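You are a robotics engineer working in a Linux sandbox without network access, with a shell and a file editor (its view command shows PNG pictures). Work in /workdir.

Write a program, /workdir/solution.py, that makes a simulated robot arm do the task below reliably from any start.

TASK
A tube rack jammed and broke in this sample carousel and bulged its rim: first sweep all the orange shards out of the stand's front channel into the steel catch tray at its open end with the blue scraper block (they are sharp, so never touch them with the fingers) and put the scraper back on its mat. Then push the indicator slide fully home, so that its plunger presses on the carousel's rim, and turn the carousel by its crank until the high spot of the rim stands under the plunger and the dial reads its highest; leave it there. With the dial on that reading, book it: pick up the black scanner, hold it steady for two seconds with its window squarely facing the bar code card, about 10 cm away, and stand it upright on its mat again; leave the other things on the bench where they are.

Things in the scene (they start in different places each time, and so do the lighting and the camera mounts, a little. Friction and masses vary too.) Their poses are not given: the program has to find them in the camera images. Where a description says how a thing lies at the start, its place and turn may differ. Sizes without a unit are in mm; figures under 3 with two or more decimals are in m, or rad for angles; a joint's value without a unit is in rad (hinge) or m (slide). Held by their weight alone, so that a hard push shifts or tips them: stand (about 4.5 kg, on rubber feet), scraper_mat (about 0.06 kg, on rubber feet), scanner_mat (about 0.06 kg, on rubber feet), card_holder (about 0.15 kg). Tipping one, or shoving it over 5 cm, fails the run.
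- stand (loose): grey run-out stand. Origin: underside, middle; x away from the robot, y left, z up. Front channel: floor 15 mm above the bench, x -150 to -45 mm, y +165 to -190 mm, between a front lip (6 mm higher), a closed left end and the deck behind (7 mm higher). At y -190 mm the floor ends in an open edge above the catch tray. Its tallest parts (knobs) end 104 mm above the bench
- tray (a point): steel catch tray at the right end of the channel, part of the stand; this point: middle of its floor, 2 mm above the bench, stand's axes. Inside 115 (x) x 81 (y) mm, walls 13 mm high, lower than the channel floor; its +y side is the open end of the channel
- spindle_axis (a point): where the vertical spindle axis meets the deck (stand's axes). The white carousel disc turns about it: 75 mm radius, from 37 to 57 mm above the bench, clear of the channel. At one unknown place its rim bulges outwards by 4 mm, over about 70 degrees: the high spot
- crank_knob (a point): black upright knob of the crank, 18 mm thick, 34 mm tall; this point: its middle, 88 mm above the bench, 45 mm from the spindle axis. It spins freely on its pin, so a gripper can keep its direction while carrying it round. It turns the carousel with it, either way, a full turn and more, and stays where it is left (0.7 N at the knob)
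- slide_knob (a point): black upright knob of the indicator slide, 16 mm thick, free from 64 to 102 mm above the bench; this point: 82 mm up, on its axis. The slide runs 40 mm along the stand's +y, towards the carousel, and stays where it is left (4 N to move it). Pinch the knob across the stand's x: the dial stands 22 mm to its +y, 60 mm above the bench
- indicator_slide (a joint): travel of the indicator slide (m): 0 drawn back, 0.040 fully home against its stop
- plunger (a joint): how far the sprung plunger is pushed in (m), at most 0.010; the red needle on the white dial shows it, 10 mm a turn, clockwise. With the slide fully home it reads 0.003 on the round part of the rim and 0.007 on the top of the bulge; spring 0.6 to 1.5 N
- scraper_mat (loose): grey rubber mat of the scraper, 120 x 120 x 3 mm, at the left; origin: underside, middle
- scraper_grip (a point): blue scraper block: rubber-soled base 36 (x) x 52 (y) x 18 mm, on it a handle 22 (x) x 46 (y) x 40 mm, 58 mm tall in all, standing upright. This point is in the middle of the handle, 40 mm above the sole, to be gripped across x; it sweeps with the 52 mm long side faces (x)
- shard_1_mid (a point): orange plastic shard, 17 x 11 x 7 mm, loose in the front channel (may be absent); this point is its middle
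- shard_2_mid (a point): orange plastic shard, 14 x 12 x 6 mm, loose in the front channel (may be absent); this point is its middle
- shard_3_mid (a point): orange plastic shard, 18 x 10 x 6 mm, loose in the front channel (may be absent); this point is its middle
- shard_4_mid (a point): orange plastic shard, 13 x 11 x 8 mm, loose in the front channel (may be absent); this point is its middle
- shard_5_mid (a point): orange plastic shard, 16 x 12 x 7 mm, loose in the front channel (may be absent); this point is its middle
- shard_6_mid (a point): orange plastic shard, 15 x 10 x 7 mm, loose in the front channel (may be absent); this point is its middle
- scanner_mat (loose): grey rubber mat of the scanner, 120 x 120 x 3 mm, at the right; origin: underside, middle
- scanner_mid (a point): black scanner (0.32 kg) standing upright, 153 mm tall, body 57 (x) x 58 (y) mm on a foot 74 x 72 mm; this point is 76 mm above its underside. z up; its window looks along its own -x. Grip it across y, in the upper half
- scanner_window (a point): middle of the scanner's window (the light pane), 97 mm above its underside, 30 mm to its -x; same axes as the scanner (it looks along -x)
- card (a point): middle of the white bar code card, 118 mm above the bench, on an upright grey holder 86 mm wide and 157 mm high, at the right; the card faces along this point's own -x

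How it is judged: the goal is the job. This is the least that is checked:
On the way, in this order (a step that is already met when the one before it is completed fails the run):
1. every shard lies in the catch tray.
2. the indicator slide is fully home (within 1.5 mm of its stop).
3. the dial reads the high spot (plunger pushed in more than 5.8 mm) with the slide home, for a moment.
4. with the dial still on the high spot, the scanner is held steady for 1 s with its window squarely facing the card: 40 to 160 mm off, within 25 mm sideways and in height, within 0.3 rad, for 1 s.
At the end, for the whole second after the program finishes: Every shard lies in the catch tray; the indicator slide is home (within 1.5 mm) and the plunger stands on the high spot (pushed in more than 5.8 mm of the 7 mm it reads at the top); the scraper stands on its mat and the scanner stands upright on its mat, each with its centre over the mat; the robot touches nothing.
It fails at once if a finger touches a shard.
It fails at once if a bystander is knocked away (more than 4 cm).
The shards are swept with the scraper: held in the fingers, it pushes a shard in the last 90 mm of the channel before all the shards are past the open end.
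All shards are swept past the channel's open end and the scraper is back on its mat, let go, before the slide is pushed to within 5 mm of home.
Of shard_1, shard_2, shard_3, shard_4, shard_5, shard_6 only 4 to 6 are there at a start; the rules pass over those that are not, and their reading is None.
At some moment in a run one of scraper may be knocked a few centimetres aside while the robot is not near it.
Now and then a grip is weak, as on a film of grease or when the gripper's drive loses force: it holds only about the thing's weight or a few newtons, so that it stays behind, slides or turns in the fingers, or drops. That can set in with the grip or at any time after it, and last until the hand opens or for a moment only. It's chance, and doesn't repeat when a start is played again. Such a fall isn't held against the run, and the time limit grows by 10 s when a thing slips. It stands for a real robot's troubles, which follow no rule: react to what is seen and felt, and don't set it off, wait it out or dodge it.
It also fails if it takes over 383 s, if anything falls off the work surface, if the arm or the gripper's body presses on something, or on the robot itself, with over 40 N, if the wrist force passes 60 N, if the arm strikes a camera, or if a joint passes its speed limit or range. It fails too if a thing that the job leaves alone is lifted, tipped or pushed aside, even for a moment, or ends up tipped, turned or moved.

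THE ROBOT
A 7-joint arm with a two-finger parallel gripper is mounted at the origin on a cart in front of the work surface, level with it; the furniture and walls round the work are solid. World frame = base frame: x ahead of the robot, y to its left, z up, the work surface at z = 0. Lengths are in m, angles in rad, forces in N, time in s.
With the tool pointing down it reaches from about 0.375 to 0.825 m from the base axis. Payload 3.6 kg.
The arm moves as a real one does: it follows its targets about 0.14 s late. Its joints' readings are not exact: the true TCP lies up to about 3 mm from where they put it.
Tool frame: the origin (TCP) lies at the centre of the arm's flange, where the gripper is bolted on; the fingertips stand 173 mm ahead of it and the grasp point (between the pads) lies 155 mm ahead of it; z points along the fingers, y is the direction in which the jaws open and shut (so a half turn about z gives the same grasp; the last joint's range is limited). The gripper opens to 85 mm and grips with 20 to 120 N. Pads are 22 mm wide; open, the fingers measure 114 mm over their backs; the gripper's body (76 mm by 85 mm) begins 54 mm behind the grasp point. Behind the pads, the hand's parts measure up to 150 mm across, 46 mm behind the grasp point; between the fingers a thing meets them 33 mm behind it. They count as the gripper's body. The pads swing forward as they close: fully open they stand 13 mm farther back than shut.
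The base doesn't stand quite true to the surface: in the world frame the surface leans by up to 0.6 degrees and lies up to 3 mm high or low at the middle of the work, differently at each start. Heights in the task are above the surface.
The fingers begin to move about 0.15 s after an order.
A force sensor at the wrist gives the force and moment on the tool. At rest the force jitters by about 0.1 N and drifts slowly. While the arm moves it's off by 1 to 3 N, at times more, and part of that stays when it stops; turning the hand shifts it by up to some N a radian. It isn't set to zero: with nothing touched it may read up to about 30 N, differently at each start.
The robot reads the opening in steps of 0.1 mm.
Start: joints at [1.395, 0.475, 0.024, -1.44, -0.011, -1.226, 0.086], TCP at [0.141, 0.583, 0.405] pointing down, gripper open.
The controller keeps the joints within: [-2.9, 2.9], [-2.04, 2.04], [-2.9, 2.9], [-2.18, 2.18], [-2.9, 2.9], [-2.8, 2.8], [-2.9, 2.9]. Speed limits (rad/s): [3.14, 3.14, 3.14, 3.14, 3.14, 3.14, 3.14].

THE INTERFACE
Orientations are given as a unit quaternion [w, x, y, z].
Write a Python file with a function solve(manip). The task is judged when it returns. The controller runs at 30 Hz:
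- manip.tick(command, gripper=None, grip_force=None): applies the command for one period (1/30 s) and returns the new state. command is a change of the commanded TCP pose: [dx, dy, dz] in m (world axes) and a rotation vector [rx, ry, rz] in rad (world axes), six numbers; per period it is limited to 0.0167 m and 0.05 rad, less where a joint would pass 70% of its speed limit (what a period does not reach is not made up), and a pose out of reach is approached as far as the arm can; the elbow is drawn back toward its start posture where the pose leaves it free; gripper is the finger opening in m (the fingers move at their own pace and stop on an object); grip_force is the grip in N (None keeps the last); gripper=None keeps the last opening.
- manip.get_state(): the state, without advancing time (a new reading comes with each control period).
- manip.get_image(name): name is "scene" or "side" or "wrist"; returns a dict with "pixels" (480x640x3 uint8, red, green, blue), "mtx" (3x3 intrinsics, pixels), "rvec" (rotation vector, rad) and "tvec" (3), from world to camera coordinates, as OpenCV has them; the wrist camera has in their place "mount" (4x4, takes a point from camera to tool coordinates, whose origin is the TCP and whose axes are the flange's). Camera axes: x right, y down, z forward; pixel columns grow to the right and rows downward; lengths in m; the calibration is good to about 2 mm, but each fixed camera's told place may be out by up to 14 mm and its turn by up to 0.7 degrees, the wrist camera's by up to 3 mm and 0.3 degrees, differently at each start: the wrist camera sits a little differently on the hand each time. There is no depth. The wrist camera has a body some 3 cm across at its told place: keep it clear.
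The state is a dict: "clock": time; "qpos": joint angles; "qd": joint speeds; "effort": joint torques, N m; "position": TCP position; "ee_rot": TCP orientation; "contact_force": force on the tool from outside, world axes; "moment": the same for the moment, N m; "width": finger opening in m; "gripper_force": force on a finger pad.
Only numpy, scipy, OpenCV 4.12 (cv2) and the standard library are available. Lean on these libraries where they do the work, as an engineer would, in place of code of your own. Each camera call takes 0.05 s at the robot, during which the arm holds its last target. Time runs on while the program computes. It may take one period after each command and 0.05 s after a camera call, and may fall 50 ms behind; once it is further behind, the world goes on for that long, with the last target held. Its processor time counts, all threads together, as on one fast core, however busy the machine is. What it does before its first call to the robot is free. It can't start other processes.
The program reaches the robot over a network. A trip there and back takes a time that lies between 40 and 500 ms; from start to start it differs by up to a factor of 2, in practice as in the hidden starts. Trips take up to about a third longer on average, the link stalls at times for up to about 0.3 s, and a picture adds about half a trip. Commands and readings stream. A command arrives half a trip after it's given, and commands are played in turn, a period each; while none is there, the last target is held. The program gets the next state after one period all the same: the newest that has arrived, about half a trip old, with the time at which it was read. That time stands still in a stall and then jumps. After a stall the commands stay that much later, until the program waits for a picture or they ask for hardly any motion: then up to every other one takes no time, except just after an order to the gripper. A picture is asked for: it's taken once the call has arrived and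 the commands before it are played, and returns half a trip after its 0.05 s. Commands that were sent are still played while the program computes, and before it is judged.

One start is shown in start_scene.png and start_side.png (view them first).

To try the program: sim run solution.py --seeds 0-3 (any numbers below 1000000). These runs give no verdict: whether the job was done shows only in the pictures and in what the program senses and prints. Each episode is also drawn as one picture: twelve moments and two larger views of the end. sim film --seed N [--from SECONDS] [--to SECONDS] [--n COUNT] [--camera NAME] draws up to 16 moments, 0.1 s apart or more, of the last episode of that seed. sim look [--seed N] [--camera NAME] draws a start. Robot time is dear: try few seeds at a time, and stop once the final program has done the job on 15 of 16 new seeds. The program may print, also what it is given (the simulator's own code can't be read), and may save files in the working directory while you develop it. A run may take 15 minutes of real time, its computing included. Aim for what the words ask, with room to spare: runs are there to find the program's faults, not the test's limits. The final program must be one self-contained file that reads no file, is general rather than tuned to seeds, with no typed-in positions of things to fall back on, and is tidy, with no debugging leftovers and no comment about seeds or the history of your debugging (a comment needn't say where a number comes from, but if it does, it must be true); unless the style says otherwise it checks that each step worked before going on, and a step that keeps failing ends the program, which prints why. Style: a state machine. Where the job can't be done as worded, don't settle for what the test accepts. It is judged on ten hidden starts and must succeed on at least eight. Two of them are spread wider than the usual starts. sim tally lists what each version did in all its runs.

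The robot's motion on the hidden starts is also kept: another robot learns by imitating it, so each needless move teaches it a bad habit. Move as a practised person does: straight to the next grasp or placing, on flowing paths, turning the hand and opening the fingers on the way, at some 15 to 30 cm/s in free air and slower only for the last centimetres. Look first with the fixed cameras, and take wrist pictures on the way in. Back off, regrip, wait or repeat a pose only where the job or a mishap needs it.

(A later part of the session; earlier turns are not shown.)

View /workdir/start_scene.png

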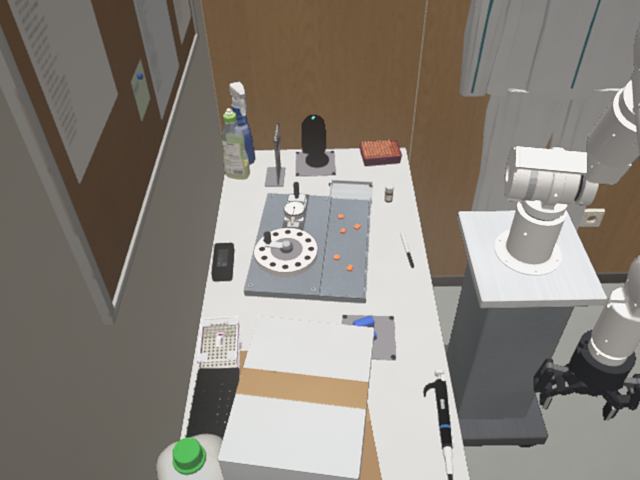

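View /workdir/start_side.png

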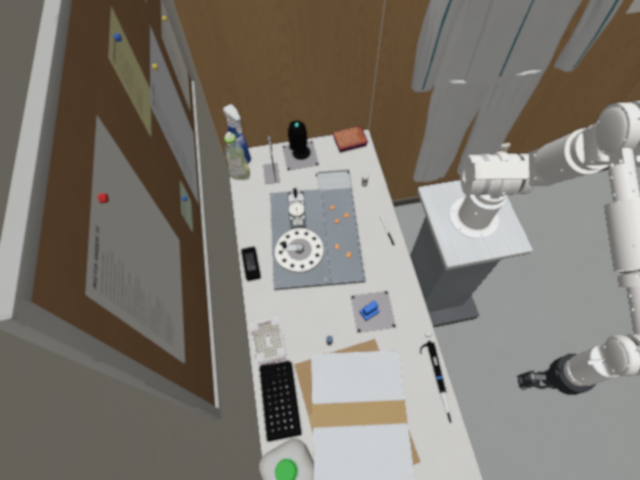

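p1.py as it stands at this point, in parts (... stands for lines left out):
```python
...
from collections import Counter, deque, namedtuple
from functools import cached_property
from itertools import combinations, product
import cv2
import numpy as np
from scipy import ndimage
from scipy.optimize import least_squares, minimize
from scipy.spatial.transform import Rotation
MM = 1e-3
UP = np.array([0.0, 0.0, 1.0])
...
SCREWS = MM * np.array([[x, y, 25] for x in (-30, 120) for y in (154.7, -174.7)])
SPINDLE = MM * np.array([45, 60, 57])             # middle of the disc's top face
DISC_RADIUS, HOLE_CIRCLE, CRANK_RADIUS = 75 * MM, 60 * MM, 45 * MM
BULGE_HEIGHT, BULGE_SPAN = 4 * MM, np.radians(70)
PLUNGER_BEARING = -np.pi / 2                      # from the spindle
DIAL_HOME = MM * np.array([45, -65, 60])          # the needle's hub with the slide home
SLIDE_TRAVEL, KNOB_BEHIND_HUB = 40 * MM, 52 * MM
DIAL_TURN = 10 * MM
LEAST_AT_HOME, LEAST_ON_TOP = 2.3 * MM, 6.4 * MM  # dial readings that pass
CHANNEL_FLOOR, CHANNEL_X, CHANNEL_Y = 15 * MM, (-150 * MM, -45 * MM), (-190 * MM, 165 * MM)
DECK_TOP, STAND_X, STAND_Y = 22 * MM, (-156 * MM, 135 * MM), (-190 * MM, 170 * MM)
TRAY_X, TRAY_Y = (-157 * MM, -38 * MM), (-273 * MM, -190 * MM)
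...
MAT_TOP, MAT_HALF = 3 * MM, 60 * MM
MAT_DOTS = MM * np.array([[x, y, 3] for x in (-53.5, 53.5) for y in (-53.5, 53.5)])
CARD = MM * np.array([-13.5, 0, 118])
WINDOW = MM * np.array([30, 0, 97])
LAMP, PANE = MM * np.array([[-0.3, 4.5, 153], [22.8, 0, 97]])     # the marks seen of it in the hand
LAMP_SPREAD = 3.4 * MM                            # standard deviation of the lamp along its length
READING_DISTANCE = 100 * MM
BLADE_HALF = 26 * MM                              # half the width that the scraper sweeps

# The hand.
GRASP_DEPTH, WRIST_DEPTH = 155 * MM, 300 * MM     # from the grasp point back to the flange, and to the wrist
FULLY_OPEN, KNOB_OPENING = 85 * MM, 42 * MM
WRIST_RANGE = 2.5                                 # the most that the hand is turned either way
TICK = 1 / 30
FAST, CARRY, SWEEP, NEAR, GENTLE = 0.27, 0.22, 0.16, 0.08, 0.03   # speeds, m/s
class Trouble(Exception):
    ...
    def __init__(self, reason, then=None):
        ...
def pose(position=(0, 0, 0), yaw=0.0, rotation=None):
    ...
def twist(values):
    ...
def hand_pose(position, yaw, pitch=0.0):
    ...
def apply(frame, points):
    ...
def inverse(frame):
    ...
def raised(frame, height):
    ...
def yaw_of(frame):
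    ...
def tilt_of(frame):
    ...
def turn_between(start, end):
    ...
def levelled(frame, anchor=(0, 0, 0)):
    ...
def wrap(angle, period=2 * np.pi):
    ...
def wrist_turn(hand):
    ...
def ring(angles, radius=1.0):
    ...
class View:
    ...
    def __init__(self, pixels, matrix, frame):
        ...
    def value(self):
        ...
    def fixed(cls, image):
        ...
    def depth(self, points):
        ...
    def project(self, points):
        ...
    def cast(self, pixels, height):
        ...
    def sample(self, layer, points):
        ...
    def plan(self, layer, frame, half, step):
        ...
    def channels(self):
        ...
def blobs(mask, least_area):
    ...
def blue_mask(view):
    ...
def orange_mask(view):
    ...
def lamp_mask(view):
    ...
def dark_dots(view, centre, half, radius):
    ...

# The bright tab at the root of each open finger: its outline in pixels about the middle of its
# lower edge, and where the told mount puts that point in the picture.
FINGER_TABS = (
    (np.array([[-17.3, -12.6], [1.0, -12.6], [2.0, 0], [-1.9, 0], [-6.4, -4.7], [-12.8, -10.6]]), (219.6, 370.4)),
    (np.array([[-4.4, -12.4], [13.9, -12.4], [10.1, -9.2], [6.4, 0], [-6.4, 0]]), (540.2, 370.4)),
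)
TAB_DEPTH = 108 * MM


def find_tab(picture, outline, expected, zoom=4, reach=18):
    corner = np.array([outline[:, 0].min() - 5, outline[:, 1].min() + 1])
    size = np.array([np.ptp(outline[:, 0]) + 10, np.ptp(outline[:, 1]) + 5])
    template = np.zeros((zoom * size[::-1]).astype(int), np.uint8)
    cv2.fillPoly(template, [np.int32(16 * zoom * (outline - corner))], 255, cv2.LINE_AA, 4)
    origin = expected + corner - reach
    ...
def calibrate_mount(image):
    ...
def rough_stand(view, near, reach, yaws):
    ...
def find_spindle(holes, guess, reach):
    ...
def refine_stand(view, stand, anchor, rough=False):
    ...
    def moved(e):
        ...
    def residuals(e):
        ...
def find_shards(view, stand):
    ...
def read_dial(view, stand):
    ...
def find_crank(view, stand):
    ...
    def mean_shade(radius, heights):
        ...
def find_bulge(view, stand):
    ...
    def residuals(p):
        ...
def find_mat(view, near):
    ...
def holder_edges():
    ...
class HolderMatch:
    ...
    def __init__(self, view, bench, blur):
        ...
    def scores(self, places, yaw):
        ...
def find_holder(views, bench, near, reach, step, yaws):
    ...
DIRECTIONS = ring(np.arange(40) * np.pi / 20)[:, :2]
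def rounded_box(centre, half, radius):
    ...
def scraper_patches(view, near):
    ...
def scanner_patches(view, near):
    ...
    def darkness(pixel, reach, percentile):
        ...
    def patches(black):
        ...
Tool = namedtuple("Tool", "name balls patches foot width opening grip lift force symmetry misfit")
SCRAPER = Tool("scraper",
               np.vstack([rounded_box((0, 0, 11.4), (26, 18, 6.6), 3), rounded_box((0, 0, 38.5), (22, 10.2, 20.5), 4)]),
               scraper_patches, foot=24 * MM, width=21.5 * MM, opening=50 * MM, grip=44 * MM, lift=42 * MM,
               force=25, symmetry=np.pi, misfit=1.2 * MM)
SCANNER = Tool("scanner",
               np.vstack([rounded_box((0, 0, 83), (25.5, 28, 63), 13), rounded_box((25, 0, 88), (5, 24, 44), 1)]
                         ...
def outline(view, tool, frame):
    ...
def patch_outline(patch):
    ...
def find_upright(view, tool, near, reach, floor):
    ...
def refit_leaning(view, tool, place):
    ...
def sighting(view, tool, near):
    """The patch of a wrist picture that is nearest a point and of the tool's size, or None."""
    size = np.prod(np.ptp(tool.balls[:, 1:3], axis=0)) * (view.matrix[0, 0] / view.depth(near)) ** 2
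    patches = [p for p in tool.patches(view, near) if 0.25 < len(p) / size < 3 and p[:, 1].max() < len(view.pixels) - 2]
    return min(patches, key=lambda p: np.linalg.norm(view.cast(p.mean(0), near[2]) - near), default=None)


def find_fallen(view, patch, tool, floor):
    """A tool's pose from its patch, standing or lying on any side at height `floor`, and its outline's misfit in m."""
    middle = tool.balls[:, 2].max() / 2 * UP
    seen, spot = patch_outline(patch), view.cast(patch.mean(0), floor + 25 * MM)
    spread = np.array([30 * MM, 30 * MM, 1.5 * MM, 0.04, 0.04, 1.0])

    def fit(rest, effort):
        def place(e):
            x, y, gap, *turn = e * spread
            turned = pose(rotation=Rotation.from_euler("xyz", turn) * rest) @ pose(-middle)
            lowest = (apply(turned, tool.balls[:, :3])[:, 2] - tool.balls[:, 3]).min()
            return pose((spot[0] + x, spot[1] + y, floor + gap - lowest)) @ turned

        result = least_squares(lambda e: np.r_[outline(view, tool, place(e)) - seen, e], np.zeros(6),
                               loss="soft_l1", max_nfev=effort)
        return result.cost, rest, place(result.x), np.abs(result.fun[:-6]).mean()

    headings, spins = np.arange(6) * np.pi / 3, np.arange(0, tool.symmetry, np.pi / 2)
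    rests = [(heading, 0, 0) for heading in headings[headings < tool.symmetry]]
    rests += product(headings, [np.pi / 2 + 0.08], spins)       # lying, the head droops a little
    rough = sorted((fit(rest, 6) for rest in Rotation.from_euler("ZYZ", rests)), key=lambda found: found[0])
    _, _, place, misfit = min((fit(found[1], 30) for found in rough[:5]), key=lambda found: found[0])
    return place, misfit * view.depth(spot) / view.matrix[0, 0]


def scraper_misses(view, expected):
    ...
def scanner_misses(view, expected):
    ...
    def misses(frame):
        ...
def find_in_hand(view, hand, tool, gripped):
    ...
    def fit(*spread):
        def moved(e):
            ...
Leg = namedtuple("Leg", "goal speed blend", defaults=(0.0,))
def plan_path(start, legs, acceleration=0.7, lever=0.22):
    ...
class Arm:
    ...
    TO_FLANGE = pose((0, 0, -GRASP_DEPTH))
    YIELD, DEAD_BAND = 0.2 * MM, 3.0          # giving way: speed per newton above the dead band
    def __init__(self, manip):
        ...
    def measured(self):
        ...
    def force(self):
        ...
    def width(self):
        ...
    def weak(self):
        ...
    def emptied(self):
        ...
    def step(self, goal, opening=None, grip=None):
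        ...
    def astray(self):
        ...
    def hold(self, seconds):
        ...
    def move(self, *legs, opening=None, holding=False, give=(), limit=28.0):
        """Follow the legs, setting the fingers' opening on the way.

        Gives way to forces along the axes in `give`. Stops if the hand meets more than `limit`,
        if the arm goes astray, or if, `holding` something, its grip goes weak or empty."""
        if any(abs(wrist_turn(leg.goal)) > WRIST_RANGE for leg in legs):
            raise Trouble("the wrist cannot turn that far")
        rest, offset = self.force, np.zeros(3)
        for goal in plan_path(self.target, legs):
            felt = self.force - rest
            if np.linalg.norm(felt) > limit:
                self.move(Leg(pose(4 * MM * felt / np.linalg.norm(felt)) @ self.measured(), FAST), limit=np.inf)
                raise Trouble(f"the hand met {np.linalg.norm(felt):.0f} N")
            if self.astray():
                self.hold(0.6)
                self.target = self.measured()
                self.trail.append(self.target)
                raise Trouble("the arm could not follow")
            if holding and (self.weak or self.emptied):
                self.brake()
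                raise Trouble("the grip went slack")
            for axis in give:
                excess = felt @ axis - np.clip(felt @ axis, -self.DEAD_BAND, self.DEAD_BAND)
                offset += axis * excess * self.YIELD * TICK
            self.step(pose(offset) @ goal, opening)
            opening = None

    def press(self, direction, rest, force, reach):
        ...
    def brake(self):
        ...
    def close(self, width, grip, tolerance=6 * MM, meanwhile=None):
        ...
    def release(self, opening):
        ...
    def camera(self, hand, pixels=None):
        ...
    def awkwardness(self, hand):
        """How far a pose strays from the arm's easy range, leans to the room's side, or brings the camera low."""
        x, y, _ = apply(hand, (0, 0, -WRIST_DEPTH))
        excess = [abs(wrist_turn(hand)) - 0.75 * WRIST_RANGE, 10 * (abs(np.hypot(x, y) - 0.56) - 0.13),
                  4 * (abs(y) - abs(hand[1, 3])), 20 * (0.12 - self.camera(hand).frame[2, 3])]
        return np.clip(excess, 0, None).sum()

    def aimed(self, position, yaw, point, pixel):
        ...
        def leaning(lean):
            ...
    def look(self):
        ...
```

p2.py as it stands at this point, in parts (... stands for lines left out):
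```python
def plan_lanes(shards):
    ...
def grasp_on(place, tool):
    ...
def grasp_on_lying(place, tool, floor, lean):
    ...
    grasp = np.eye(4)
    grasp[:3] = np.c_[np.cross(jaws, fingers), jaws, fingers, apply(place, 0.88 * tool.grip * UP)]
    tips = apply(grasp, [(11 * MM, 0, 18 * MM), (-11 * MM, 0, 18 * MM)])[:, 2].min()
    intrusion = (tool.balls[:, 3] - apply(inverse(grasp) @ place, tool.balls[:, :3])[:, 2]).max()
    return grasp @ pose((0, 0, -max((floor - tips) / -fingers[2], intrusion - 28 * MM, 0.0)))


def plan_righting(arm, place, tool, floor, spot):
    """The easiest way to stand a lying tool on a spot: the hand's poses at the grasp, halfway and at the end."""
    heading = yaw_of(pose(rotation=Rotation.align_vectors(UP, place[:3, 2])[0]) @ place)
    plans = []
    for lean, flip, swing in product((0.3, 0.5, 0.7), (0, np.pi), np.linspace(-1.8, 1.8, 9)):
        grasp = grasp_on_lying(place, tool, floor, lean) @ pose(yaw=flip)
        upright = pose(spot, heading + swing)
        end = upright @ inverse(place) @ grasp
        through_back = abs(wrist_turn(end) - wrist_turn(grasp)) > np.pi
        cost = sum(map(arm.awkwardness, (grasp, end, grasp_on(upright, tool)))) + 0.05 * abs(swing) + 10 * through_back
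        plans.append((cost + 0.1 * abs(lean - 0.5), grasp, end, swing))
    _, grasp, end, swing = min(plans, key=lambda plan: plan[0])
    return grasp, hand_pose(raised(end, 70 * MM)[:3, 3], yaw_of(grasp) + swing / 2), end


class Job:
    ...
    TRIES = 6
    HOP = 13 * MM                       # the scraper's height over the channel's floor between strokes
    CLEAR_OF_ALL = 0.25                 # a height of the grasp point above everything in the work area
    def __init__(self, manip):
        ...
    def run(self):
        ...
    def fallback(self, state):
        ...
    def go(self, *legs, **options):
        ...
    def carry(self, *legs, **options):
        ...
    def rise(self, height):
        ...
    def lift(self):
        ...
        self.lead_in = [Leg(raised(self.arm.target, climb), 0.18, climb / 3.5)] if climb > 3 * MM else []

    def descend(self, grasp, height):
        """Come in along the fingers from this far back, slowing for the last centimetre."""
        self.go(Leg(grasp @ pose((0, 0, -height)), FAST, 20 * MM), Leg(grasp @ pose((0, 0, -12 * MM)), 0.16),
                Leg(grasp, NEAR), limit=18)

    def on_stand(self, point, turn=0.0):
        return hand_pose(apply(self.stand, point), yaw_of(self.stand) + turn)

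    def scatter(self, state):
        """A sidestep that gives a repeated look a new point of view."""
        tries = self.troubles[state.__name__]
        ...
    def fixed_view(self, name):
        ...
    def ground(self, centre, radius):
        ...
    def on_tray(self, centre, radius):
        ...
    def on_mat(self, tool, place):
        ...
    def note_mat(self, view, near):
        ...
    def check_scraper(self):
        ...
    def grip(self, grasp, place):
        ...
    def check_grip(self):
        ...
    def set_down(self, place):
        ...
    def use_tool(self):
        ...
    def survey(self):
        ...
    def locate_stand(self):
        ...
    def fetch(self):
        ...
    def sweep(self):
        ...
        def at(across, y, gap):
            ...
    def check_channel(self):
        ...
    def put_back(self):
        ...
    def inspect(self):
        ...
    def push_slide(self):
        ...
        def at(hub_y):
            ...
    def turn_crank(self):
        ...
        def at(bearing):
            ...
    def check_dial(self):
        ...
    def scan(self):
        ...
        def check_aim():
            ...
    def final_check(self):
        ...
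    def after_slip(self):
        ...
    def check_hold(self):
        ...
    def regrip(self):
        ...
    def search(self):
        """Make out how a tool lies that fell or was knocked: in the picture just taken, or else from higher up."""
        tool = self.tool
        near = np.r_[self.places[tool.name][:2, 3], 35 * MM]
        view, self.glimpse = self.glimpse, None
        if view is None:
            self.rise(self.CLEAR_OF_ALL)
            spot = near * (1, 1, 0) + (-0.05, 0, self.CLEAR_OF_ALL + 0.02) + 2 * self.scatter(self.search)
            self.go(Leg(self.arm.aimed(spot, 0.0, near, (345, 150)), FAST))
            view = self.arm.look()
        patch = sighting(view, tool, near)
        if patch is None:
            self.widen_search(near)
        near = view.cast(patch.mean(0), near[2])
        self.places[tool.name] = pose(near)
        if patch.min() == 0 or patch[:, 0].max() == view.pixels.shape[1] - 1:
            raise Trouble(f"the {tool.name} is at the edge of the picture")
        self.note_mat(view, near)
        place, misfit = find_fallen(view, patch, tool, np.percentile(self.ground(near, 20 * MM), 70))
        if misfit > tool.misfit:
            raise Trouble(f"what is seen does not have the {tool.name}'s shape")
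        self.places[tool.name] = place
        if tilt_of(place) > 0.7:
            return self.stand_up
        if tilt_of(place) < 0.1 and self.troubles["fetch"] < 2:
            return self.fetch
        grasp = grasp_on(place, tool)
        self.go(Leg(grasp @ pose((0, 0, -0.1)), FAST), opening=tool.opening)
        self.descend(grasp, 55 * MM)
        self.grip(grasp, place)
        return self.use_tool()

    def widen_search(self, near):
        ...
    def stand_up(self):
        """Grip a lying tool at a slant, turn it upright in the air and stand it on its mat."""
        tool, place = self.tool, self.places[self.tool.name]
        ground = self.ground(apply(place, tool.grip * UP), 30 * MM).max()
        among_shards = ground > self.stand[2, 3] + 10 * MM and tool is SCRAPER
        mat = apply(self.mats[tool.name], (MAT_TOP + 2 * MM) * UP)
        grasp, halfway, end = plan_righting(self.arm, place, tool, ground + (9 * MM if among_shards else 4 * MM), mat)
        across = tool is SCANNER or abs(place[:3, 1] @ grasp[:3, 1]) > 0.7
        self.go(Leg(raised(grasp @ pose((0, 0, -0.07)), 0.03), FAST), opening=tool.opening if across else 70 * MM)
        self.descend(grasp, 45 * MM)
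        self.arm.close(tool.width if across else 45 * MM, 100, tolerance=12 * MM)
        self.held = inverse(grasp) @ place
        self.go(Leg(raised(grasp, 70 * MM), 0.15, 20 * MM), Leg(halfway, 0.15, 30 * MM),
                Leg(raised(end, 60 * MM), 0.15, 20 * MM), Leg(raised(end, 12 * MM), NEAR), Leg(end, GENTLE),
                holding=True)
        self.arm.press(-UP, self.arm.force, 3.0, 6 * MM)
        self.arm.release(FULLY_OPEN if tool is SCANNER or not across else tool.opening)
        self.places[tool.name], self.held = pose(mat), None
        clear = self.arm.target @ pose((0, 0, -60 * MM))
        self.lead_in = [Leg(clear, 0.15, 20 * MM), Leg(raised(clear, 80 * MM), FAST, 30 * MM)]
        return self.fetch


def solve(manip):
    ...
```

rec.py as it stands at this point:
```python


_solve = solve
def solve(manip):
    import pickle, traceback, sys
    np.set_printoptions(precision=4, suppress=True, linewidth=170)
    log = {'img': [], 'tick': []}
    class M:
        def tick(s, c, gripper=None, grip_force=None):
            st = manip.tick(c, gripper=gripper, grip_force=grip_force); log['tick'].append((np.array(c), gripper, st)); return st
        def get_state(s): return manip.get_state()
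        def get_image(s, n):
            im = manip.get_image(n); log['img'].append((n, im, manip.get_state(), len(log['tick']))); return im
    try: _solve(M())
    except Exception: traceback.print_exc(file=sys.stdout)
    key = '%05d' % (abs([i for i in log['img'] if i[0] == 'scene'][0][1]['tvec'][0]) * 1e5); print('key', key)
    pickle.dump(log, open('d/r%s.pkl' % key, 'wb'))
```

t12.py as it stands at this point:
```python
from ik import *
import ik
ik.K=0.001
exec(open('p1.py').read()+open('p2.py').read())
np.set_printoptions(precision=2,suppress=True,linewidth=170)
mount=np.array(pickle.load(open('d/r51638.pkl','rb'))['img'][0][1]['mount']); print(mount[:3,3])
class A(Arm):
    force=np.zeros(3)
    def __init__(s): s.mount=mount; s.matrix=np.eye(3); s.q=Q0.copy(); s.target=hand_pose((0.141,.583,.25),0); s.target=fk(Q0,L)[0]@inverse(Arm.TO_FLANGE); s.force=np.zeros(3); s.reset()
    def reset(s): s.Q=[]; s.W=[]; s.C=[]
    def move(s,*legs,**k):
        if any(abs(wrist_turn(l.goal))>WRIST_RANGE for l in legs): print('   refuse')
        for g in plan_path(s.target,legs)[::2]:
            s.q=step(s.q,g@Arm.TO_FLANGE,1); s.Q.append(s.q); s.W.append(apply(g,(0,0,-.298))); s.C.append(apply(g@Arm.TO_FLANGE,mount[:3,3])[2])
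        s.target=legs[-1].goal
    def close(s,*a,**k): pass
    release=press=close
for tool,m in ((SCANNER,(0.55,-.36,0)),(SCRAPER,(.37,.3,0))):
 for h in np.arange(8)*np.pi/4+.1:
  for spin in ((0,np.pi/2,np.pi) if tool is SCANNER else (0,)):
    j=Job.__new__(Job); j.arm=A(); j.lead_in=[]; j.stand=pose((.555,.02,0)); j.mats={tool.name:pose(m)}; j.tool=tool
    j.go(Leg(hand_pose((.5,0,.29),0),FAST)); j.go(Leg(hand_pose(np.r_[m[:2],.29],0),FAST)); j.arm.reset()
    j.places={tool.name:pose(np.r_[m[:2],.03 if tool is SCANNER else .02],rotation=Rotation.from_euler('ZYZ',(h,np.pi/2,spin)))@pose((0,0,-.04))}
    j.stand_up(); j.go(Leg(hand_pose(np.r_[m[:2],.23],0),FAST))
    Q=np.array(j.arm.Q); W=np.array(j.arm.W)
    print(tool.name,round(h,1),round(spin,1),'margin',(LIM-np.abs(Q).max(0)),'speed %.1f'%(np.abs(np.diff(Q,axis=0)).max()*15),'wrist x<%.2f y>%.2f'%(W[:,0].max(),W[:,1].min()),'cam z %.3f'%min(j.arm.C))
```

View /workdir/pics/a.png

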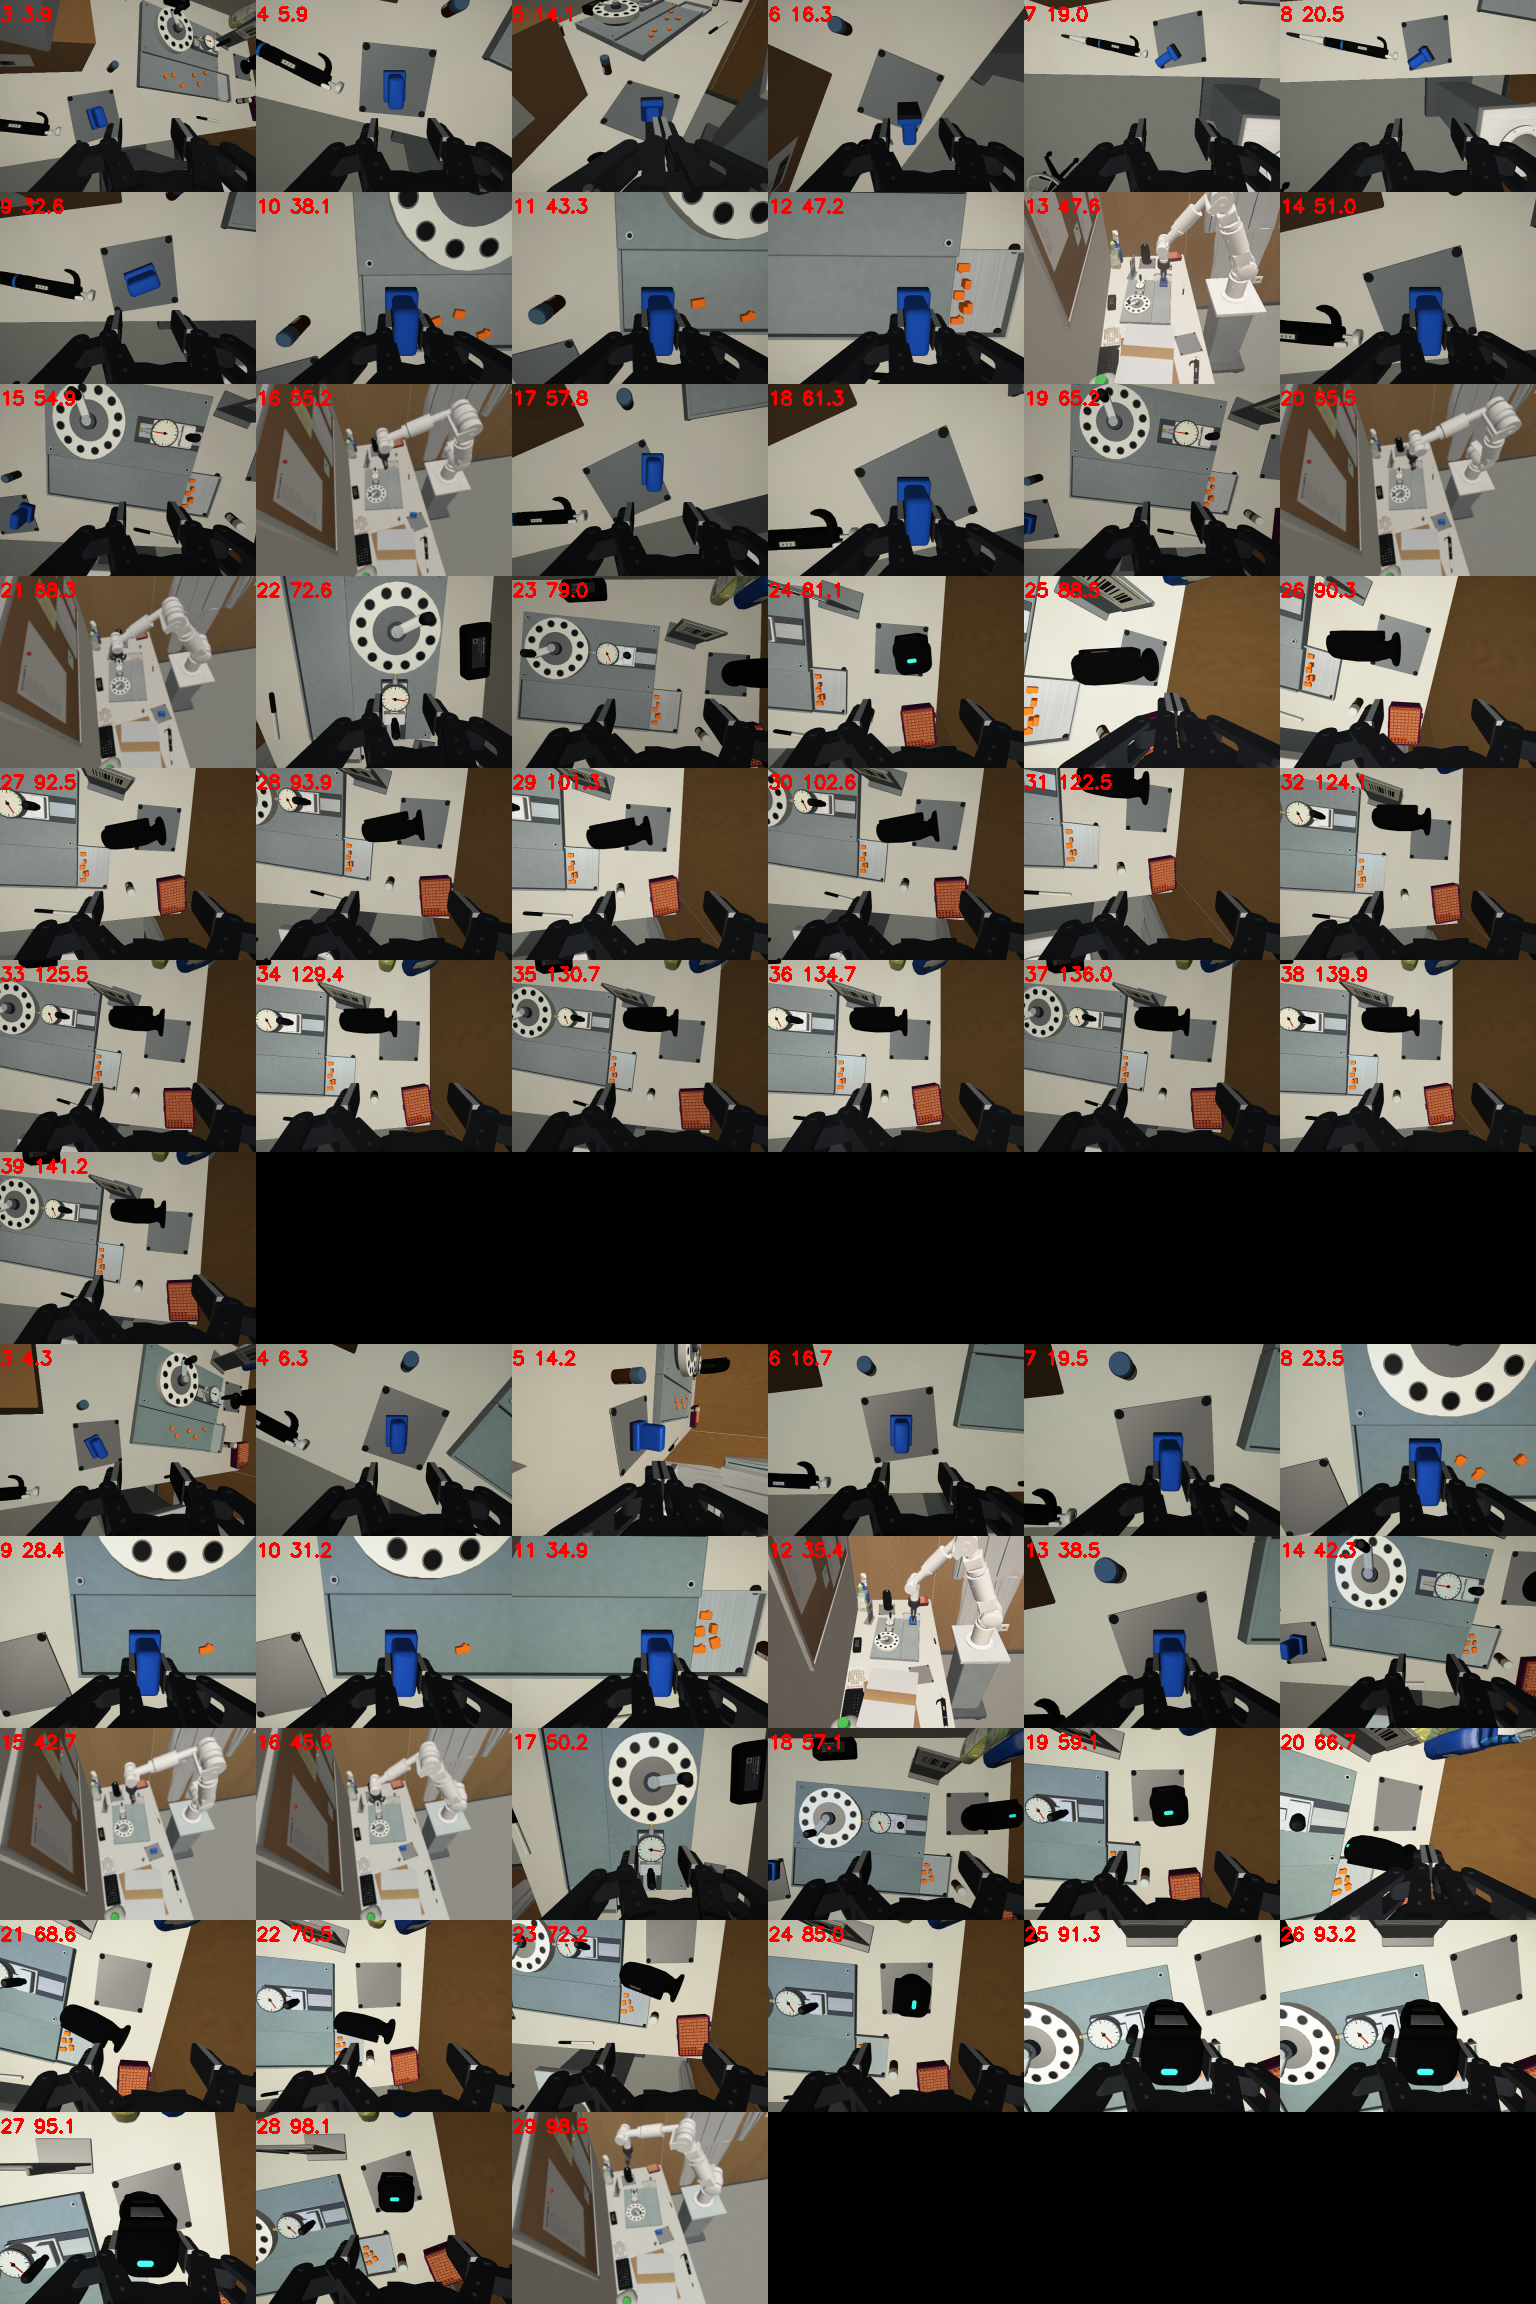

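```bash
cd /workdir && cat > t13.py <<'E'
exec(open('p1.py').read()+open('off.py').read())
np.set_printoptions(precision=3)
for key,tool,ids,near in (('48575',SCRAPER,(4,6,7,8,9,17),(.32,.35,.035)),('48575',SCANNER,(24,26,27,28,29,30),(.55,-.32,.035)),('50710',SCANNER,(21,22,23),(.5,-.28,.035))):
    L,V,H=load(key)
    for i in ids:
        p=sighting(V[i],tool,np.array(near))
        if p is None: print(i,None); continue
        t=time.process_time(); pl,m=find_fallen(V[i],p,tool,0.002)
        print(key,i,apply(pl,tool.grip*UP),'z',pl[:3,2],'y',pl[:3,1],'misfit %.2f'%(m*1e3),'%.2fs'%(time.process_time()-t))
L,V,H=load('48575'); rng=np.random.default_rng(0)
for vi in (4,7):
  v=V[vi]; bad=0
  for k in range(30):
    c=v.cast((345+rng.uniform(-70,70),170+rng.uniform(-70,70)),0.0); spin=k%2*np.pi/2
    R=pose(rotation=Rotation.from_euler('ZYZ',(rng.uniform(0,6.3),np.pi/2+rng.uniform(0,.2),spin)))@pose((0,0,-.03))
    b=SCRAPER.balls.copy(); b[:,:2]*=1+rng.normal(0,.015,2); low=(apply(R,b[:,:3])[:,2]-b[:,3]).min(); P=pose(c-low*UP)@R
    im=np.zeros((480,640),np.uint8)
    for g in (b[:8],b[8:]):
        pts=np.vstack([v.project(apply(P,x[:3]))+DIRECTIONS*x[3]*v.matrix[0,0]/v.depth(apply(P,x[:3])) for x in g]); cv2.fillConvexPoly(im,cv2.convexHull(np.int32(pts.round())),1)
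    pl,m=find_fallen(v,blobs(im,5)[0],SCRAPER,rng.normal(0,.002))
    e=np.arccos(pl[:3,2]@P[:3,2]); s=abs(pl[:3,1]@P[:3,1]); d=np.linalg.norm(apply(pl,.04*UP)-apply(P,.04*UP))
    if e>.15 or s<.98 or d>.005: bad+=1; print(vi,k,round(e,2),round(s,2),round(d*1e3,1),round(m*1e3,2))
  print('bad',bad)
E
python3 t13.py
```

```text
48575 4 [0.343 0.348 0.048] z [-0.023 -0.022  0.999] y [-0.272  0.962  0.015] misfit 0.18 0.36s
48575 6 [0.295 0.4   0.015] z [ 0.276 -0.251  0.928] y [-0.862 -0.492  0.123] misfit 2.10 0.49s
48575 7 [0.301 0.393 0.015] z [-0.584  0.81   0.048] y [-0.806 -0.586  0.078] misfit 0.45 0.56s
48575 8 [0.304 0.387 0.025] z [-0.566  0.819 -0.088] y [-0.822 -0.569 -0.007] misfit 0.28 0.46s
48575 9 [0.35  0.347 0.052] z [ 0.002 -0.004  1.   ] y [-0.93  -0.367  0.   ] misfit 0.18 0.50s
48575 17 [0.367 0.292 0.048] z [-0.026  0.     1.   ] y [0.277 0.961 0.007] misfit 0.16 0.25s
48575 24 [ 0.552 -0.379  0.127] z [ 0.004 -0.006  1.   ] y [-0.128  0.992  0.006] misfit 0.39 0.50s
48575 26 [ 0.524 -0.233  0.027] z [-0.196  0.977 -0.089] y [ 0.036 -0.084 -0.996] misfit 0.74 0.79s
48575 27 [ 0.524 -0.235  0.03 ] z [-0.179  0.982 -0.06 ] y [-0.018 -0.064 -0.998] misfit 0.60 0.78s
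48575 28 [ 0.524 -0.233  0.028] z [-0.188  0.98  -0.065] y [ 0.015 -0.064 -0.998] misfit 0.71 0.80s
48575 29 [ 0.527 -0.231  0.03 ] z [-0.176  0.982 -0.065] y [ 0.014 -0.064 -0.998] misfit 0.77 0.90s
48575 30 [ 0.527 -0.23   0.029] z [-0.185  0.981 -0.065] y [ 0.013 -0.064 -0.998] misfit 0.89 0.85s
50710 21 [ 0.383 -0.594  0.031] z [-0.797 -0.585 -0.151] y [ 0.594 -0.805 -0.014] misfit 18.97 0.65s
50710 22 [ 0.509 -0.24   0.03 ] z [ 0.342  0.938 -0.061] y [ 0.201 -0.009  0.979] misfit 1.88 0.72s
50710 23 [ 0.509 -0.237  0.03 ] z [ 0.347  0.936 -0.065] y [0.026 0.06  0.998] misfit 1.44 0.56s
4 9 0.01 1.0 5.1 0.16
4 12 0.02 1.0 6.5 0.15
4 19 0.04 1.0 6.4 0.18
4 23 0.02 1.0 5.9 0.11
4 29 0.04 1.0 7.6 0.24
bad 5
7 3 0.02 1.0 8.4 0.28
7 5 0.01 1.0 5.5 0.23
7 9 0.07 1.0 5.3 0.34
7 11 0.01 1.0 5.1 0.26
7 13 0.04 1.0 5.2 0.23
7 15 0.07 1.0 6.9 0.27
7 19 0.13 0.99 5.5 0.36
7 23 0.0 1.0 5.3 0.23
7 27 0.0 1.0 6.4 0.24
bad 9
```

```bash
cd /workdir && python3 - <<'E'
def rep(s,a,b):
    assert s.count(a)==1,(a,s.count(a)); return s.replace(a,b)
s=open('p1.py').read()
s=rep(s,"[30 * MM, 30 * MM, 1.5 * MM, 0.04, 0.04, 1.0]","[30 * MM, 30 * MM, 0.6 * MM, 0.03, 0.03, 1.0]")
s=rep(s,"TAB_DEPTH = 108 * MM\n","TAB_DEPTH = 108 * MM\nFINGER_ROW = 280                                  # the fingers show below this row of the picture\n")
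s=rep(s,'''    patches = [p for p in tool.patches(view, near) if 0.25 < len(p) / size < 3 and p[:, 1].max() < len(view.pixels) - 2]
''','''    patches = [p for p in tool.patches(view, near) if 0.25 < len(p) / size < 3 and p[:, 1].max() < len(view.pixels) - 2]
''')
open('p1.py','w').write(s)
s=open('p2.py').read()
s=rep(s,"if patch.min() == 0 or patch[:, 0].max() == view.pixels.shape[1] - 1:\n            raise Trouble(f\"the {tool.name} is at the edge of the picture\")","if patch.min() == 0 or (patch.max(0) >= (view.pixels.shape[1] - 1, FINGER_ROW)).any():\n            raise Trouble(f\"the {tool.name} is not in full view\")")
s=rep(s,"def plan_righting(arm, place, tool, floor, spot):","def plan_righting(arm, place, tool, floor, spot, carousel):")
s=rep(s,'''        cost = sum(map(arm.awkwardness, (grasp, end, grasp_on(upright, tool)))) + 0.05 * abs(swing) + 10 * through_back
        plans.append((cost + 0.1 * abs(lean - 0.7), grasp, end, swing))
'''.replace("0.7","0.5"),'''        crowding = max(0.2 - np.linalg.norm(apply(end, (0, 0, -WRIST_DEPTH)) - carousel), 0)
        cost = sum(map(arm.awkwardness, (grasp, end, grasp_on(upright, tool)))) + 10 * (through_back + crowding)
        plans.append((cost + 0.05 * abs(swing) + 0.1 * abs(lean - 0.5), grasp, end, swing))
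''')
s=rep(s,'''        grasp, halfway, end = plan_righting(self.arm, place, tool, ground + (9 * MM if among_shards else 4 * MM), mat)
        across = tool is SCANNER or abs(place[:3, 1] @ grasp[:3, 1]) > 0.7
        self.go(Leg(raised(grasp @ pose((0, 0, -0.07)), 0.03), FAST), opening=tool.opening if across else 70 * MM)
        self.descend(grasp, 45 * MM)
        self.arm.close(tool.width if across else 45 * MM, 100, tolerance=12 * MM)
''','''        floor = ground + (9 * MM if among_shards else 4 * MM)
        grasp, halfway, end = plan_righting(self.arm, place, tool, floor, mat, apply(self.stand, SPINDLE))
        width = tool.width if tool is SCANNER or abs(place[:3, 1] @ grasp[:3, 1]) > 0.7 else HANDLE_LENGTH
        opening = FULLY_OPEN if tool is SCANNER else width + 16 * MM
        self.edge_in(grasp, opening)
        self.arm.close(width, 100, tolerance=12 * MM)
''')
s=rep(s,"self.arm.release(FULLY_OPEN if tool is SCANNER or not across else tool.opening)","self.arm.release(opening)")
s=rep(s,'''        self.go(Leg(grasp @ pose((0, 0, -0.1)), FAST), opening=tool.opening)
        self.descend(grasp, 55 * MM)
''','''        self.edge_in(grasp, tool.opening)
''')
s=rep(s,'''    def on_stand(self''','''    def edge_in(self, grasp, opening):
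        """Come in to a tool that is out of its place, slowly enough to stop on whatever lies beside it."""
        self.go(Leg(raised(grasp @ pose((0, 0, -75 * MM)), 20 * MM), FAST, 25 * MM),
                Leg(grasp @ pose((0, 0, -40 * MM)), 0.12), Leg(grasp, 0.04), opening=opening, limit=12)

    def on_stand(self''')
open('p2.py','w').write(s)
s=open('p1.py').read()
s=rep(s,"BLADE_HALF = 26 * MM ","HANDLE_LENGTH = 45 * MM                           # of the scraper\nBLADE_HALF = 26 * MM ")
open('p1.py','w').write(s)
s=open('rec.py').read()
s=rep(s,"len(log['tick']))); return im","len(log['tick'])))\n            if n == 'wrist' and JOB[0].troubles: pickle.dump((log['img'][0], log['img'][-1]), open('d/w%s_%d.pkl' % (K(), len(log['img']) - 1), 'wb'))\n            return im")
s=rep(s,"    class M:","    K = lambda: '%05d' % (abs([i for i in log['img'] if i[0] == 'scene'][0][1]['tvec'][0]) * 1e5)\n    class M:")
s=s.replace("JOB[0].troubles","len(log['img']) > 3")
open('rec.py','w').write(s)
E
python3 t13.py | tail -22; python3 t12.py | grep scraper
```

```text
48575 4 [0.342 0.347 0.044] z [-0.054 -0.054  0.997] y [-0.26   0.965  0.038] misfit 0.27 0.43s
48575 6 [0.304 0.386 0.041] z [ 0.211 -0.38   0.901] y [-0.947 -0.306  0.093] misfit 2.89 0.58s
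48575 7 [0.302 0.392 0.028] z [-0.579  0.815  0.021] y [-0.815 -0.579 -0.   ] misfit 1.07 0.49s
48575 8 [0.304 0.388 0.025] z [-0.567  0.819 -0.088] y [-0.822 -0.569 -0.006] misfit 0.29 0.48s
48575 9 [0.348 0.346 0.047] z [-0.032 -0.017  0.999] y [-0.93  -0.366 -0.036] misfit 0.37 0.53s
48575 17 [0.365 0.291 0.043] z [-0.066 -0.008  0.998] y [0.288 0.957 0.027] misfit 0.29 0.40s
48575 24 [ 0.552 -0.379  0.128] z [0.008 0.001 1.   ] y [-0.134  0.991  0.   ] misfit 0.46 0.77s
48575 26 [ 0.524 -0.233  0.03 ] z [-0.196  0.978 -0.066] y [ 0.015 -0.064 -0.998] misfit 0.89 0.65s
48575 27 [ 0.524 -0.235  0.031] z [-0.178  0.982 -0.061] y [-0.013 -0.064 -0.998] misfit 0.61 0.84s
48575 28 [ 0.524 -0.234  0.03 ] z [-0.189  0.98  -0.065] y [ 0.012 -0.064 -0.998] misfit 0.96 0.59s
48575 29 [ 0.527 -0.231  0.03 ] z [-0.177  0.982 -0.065] y [ 0.013 -0.064 -0.998] misfit 0.82 0.71s
48575 30 [ 0.527 -0.23   0.03 ] z [-0.185  0.981 -0.065] y [ 0.014 -0.064 -0.998] misfit 0.98 0.84s
50710 21 [ 0.381 -0.595  0.032] z [-0.804 -0.586 -0.102] y [ 0.589 -0.808 -0.001] misfit 20.07 0.80s
50710 22 [ 0.507 -0.241  0.029] z [ 0.237  0.96  -0.145] y [ 0.959 -0.255 -0.122] misfit 2.19 0.69s
50710 23 [ 0.509 -0.237  0.03 ] z [ 0.347  0.936 -0.065] y [0.024 0.061 0.998] misfit 1.46 0.84s
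4 9 0.09 0.98 2.6 0.36
4 19 0.09 1.0 6.0 0.27
4 23 0.0 1.0 5.2 0.18
4 29 0.03 1.0 6.3 0.35
bad 4
bad 0
scraper 0.1 0 margin [ 1.76  1.09  2.43 -0.    1.72  1.57  0.2 ] speed 3.4 wrist x<0.48 y>-0.03 cam z 0.124
scraper 0.9 0 margin [ 1.76  1.1   2.43 -0.06  1.63  1.57  0.1 ] speed 3.7 wrist x<0.44 y>-0.04 cam z 0.124
scraper 1.7 0 margin [ 1.76  1.1   2.43 -0.11  1.53  1.57 -0.01] speed 4.2 wrist x<0.40 y>-0.05 cam z 0.124
scraper 2.5 0 margin [1.76 1.08 2.41 0.04 1.79 1.52 0.28] speed 3.1 wrist x<0.52 y>-0.02 cam z 0.124
scraper 3.2 0 margin [ 1.24  0.91  1.38  0.16  1.38  0.94 -3.28] speed 2.0 wrist x<0.48 y>-0.03 cam z 0.124
scraper 4.0 0 margin [0.72 0.41 1.8  0.12 1.78 1.57 0.75] speed 1.6 wrist x<0.37 y>0.21 cam z 0.124
scraper 4.8 0 margin [0.78 0.41 1.78 0.2  1.93 1.57 0.9 ] speed 1.5 wrist x<0.39 y>0.19 cam z 0.124
scraper 5.6 0 margin [0.84 0.41 1.76 0.27 2.21 1.57 0.93] speed 1.4 wrist x<0.45 y>0.23 cam z 0.124
```

```bash
cd /workdir && python3 - <<'E'
def rep(s,a,b):
    assert s.count(a)==1,(a,s.count(a)); return s.replace(a,b)
s=open('p1.py').read()
s=rep(s,"20 * (0.12 - self","20 * (0.06 - self")
s=rep(s,"[30 * MM, 30 * MM, 0.6 * MM, 0.03, 0.03, 1.0]","[30 * MM, 30 * MM, MM, 0.035, 0.035, 1.0]")
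s=rep(s,'''        if any(abs(wrist_turn(leg.goal)) > WRIST_RANGE for leg in legs):
            raise Trouble("the wrist cannot turn that far")
''','''        turns = np.array([wrist_turn(leg.goal) for leg in legs])
        if np.abs(turns).max() > WRIST_RANGE:
            raise Trouble("the wrist cannot turn that far")
        turns -= wrist_turn(self.target)
        if np.abs(turns).max() > 2.8:           # in two halves, lest the short way round wind the wrist up
            first = (np.abs(turns) > 2.8).argmax()
            goal = legs[first].goal
            halfway = pose(goal[:3, 3], -turns[first] / 2) @ pose(-goal[:3, 3]) @ goal
            self.move(*legs[:first], Leg(halfway, legs[first].speed), opening=opening, holding=holding, limit=limit)
            legs = legs[first:]
''')
s=rep(s,'''    patches = [p for p in tool.patches(view, near) if 0.25 < len(p) / size < 3 and p[:, 1].max() < len(view.pixels) - 2]
''','''    patches = [p for p in tool.patches(view, near)
               if 0.25 < len(p) / size < 3 and p[:, 1].max() < len(view.pixels) - 2]
''')
open('p1.py','w').write(s)
s=open('t12.py').read()
a=s.index("    def move("); b=s.index("    def close")
s=s[:a]+'''    weak=emptied=False
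    def astray(s): return False
    def step(s,g,opening=None):
        s.q=step(s.q,g@Arm.TO_FLANGE,1); s.Q.append(s.q); s.W.append(apply(g,(0,0,-.298))); s.C.append(apply(g@Arm.TO_FLANGE,mount[:3,3])[2]); s.target=g
'''+s[b:].replace("*15)","*30)").replace("for tool,m in ((SCANNER,(0.55,-.36,0)),(SCRAPER,(.37,.3,0))):","for tool,m in ((SCRAPER,(.37,.3,0)),(SCRAPER,(.33,.33,0))):").replace("pose((0,0,-.04))","pose((0,0,.05))").replace("j.go(Leg(hand_pose(np.r_[m[:2],.29],0),FAST))","j.go(Leg(hand_pose(np.r_[m[:2],.135],wrap(h,np.pi)),FAST))").replace("np.r_[m[:2],.23]","np.r_[m[:2],.135]")
open('t12.py','w').write(s)
E
python3 t12.py
```

```text
[ 0.07 -0.02  0.03]
scraper 0.1 0 margin [1.81 1.09 2.45 0.01 1.83 1.26 0.31] speed 3.0 wrist x<0.63 y>-0.00 cam z 0.099
scraper 0.9 0 margin [ 1.92  1.1   2.45 -0.08  1.57  1.5   0.1 ] speed 3.9 wrist x<0.49 y>-0.04 cam z 0.124
scraper 1.7 0 margin [1.59 1.05 2.09 0.1  2.12 1.01 0.56] speed 2.3 wrist x<0.54 y>0.06 cam z 0.073
scraper 2.5 0 margin [0.92 0.89 1.97 0.32 2.07 1.22 1.07] speed 1.2 wrist x<0.59 y>0.12 cam z 0.074
scraper 3.2 0 margin [ 0.66  1.03  1.92 -0.23  2.26  1.09  1.74] speed 1.9 wrist x<0.63 y>0.20 cam z 0.072
scraper 4.0 0 margin [ 1.66  0.99  2.24 -0.48  0.52  0.89 -0.23] speed 12.1 wrist x<0.65 y>0.05 cam z 0.074
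scraper 4.8 0 margin [ 1.27  0.82  1.61 -0.44  0.5   0.7  -0.1 ] speed 2.3 wrist x<0.67 y>-0.05 cam z 0.095
scraper 5.6 0 margin [0.94 0.76 1.81 0.27 2.17 1.33 1.14] speed 1.5 wrist x<0.62 y>0.09 cam z 0.076
scraper 0.1 0 margin [ 1.71  1.12  2.45 -0.06  1.74  1.31  0.22] speed 3.4 wrist x<0.59 y>0.03 cam z 0.099
scraper 0.9 0 margin [1.77 1.09 2.36 0.15 2.11 1.23 0.5 ] speed 2.2 wrist x<0.62 y>0.13 cam z 0.102
scraper 1.7 0 margin [1.47 1.19 2.09 0.   1.89 1.27 0.38] speed 2.9 wrist x<0.50 y>0.06 cam z 0.099
scraper 2.5 0 margin [ 1.54  1.23  2.29 -0.03  1.82  1.41  0.32] speed 3.1 wrist x<0.47 y>0.04 cam z 0.102
scraper 3.2 0 margin [ 0.52  0.98  1.92 -0.18  2.22  1.15  1.53] speed 2.0 wrist x<0.59 y>0.23 cam z 0.072
scraper 4.0 0 margin [ 1.58  0.93  2.29 -0.51  2.27  0.79  2.33] speed 5.5 wrist x<0.65 y>0.13 cam z 0.043
scraper 4.8 0 margin [ 1.1   0.83  1.58 -0.5   0.58  0.8  -0.1 ] speed 2.0 wrist x<0.61 y>-0.00 cam z 0.072
scraper 5.6 0 margin [0.67 0.79 1.77 0.07 2.12 1.39 1.34] speed 1.7 wrist x<0.58 y>0.12 cam z 0.076
```

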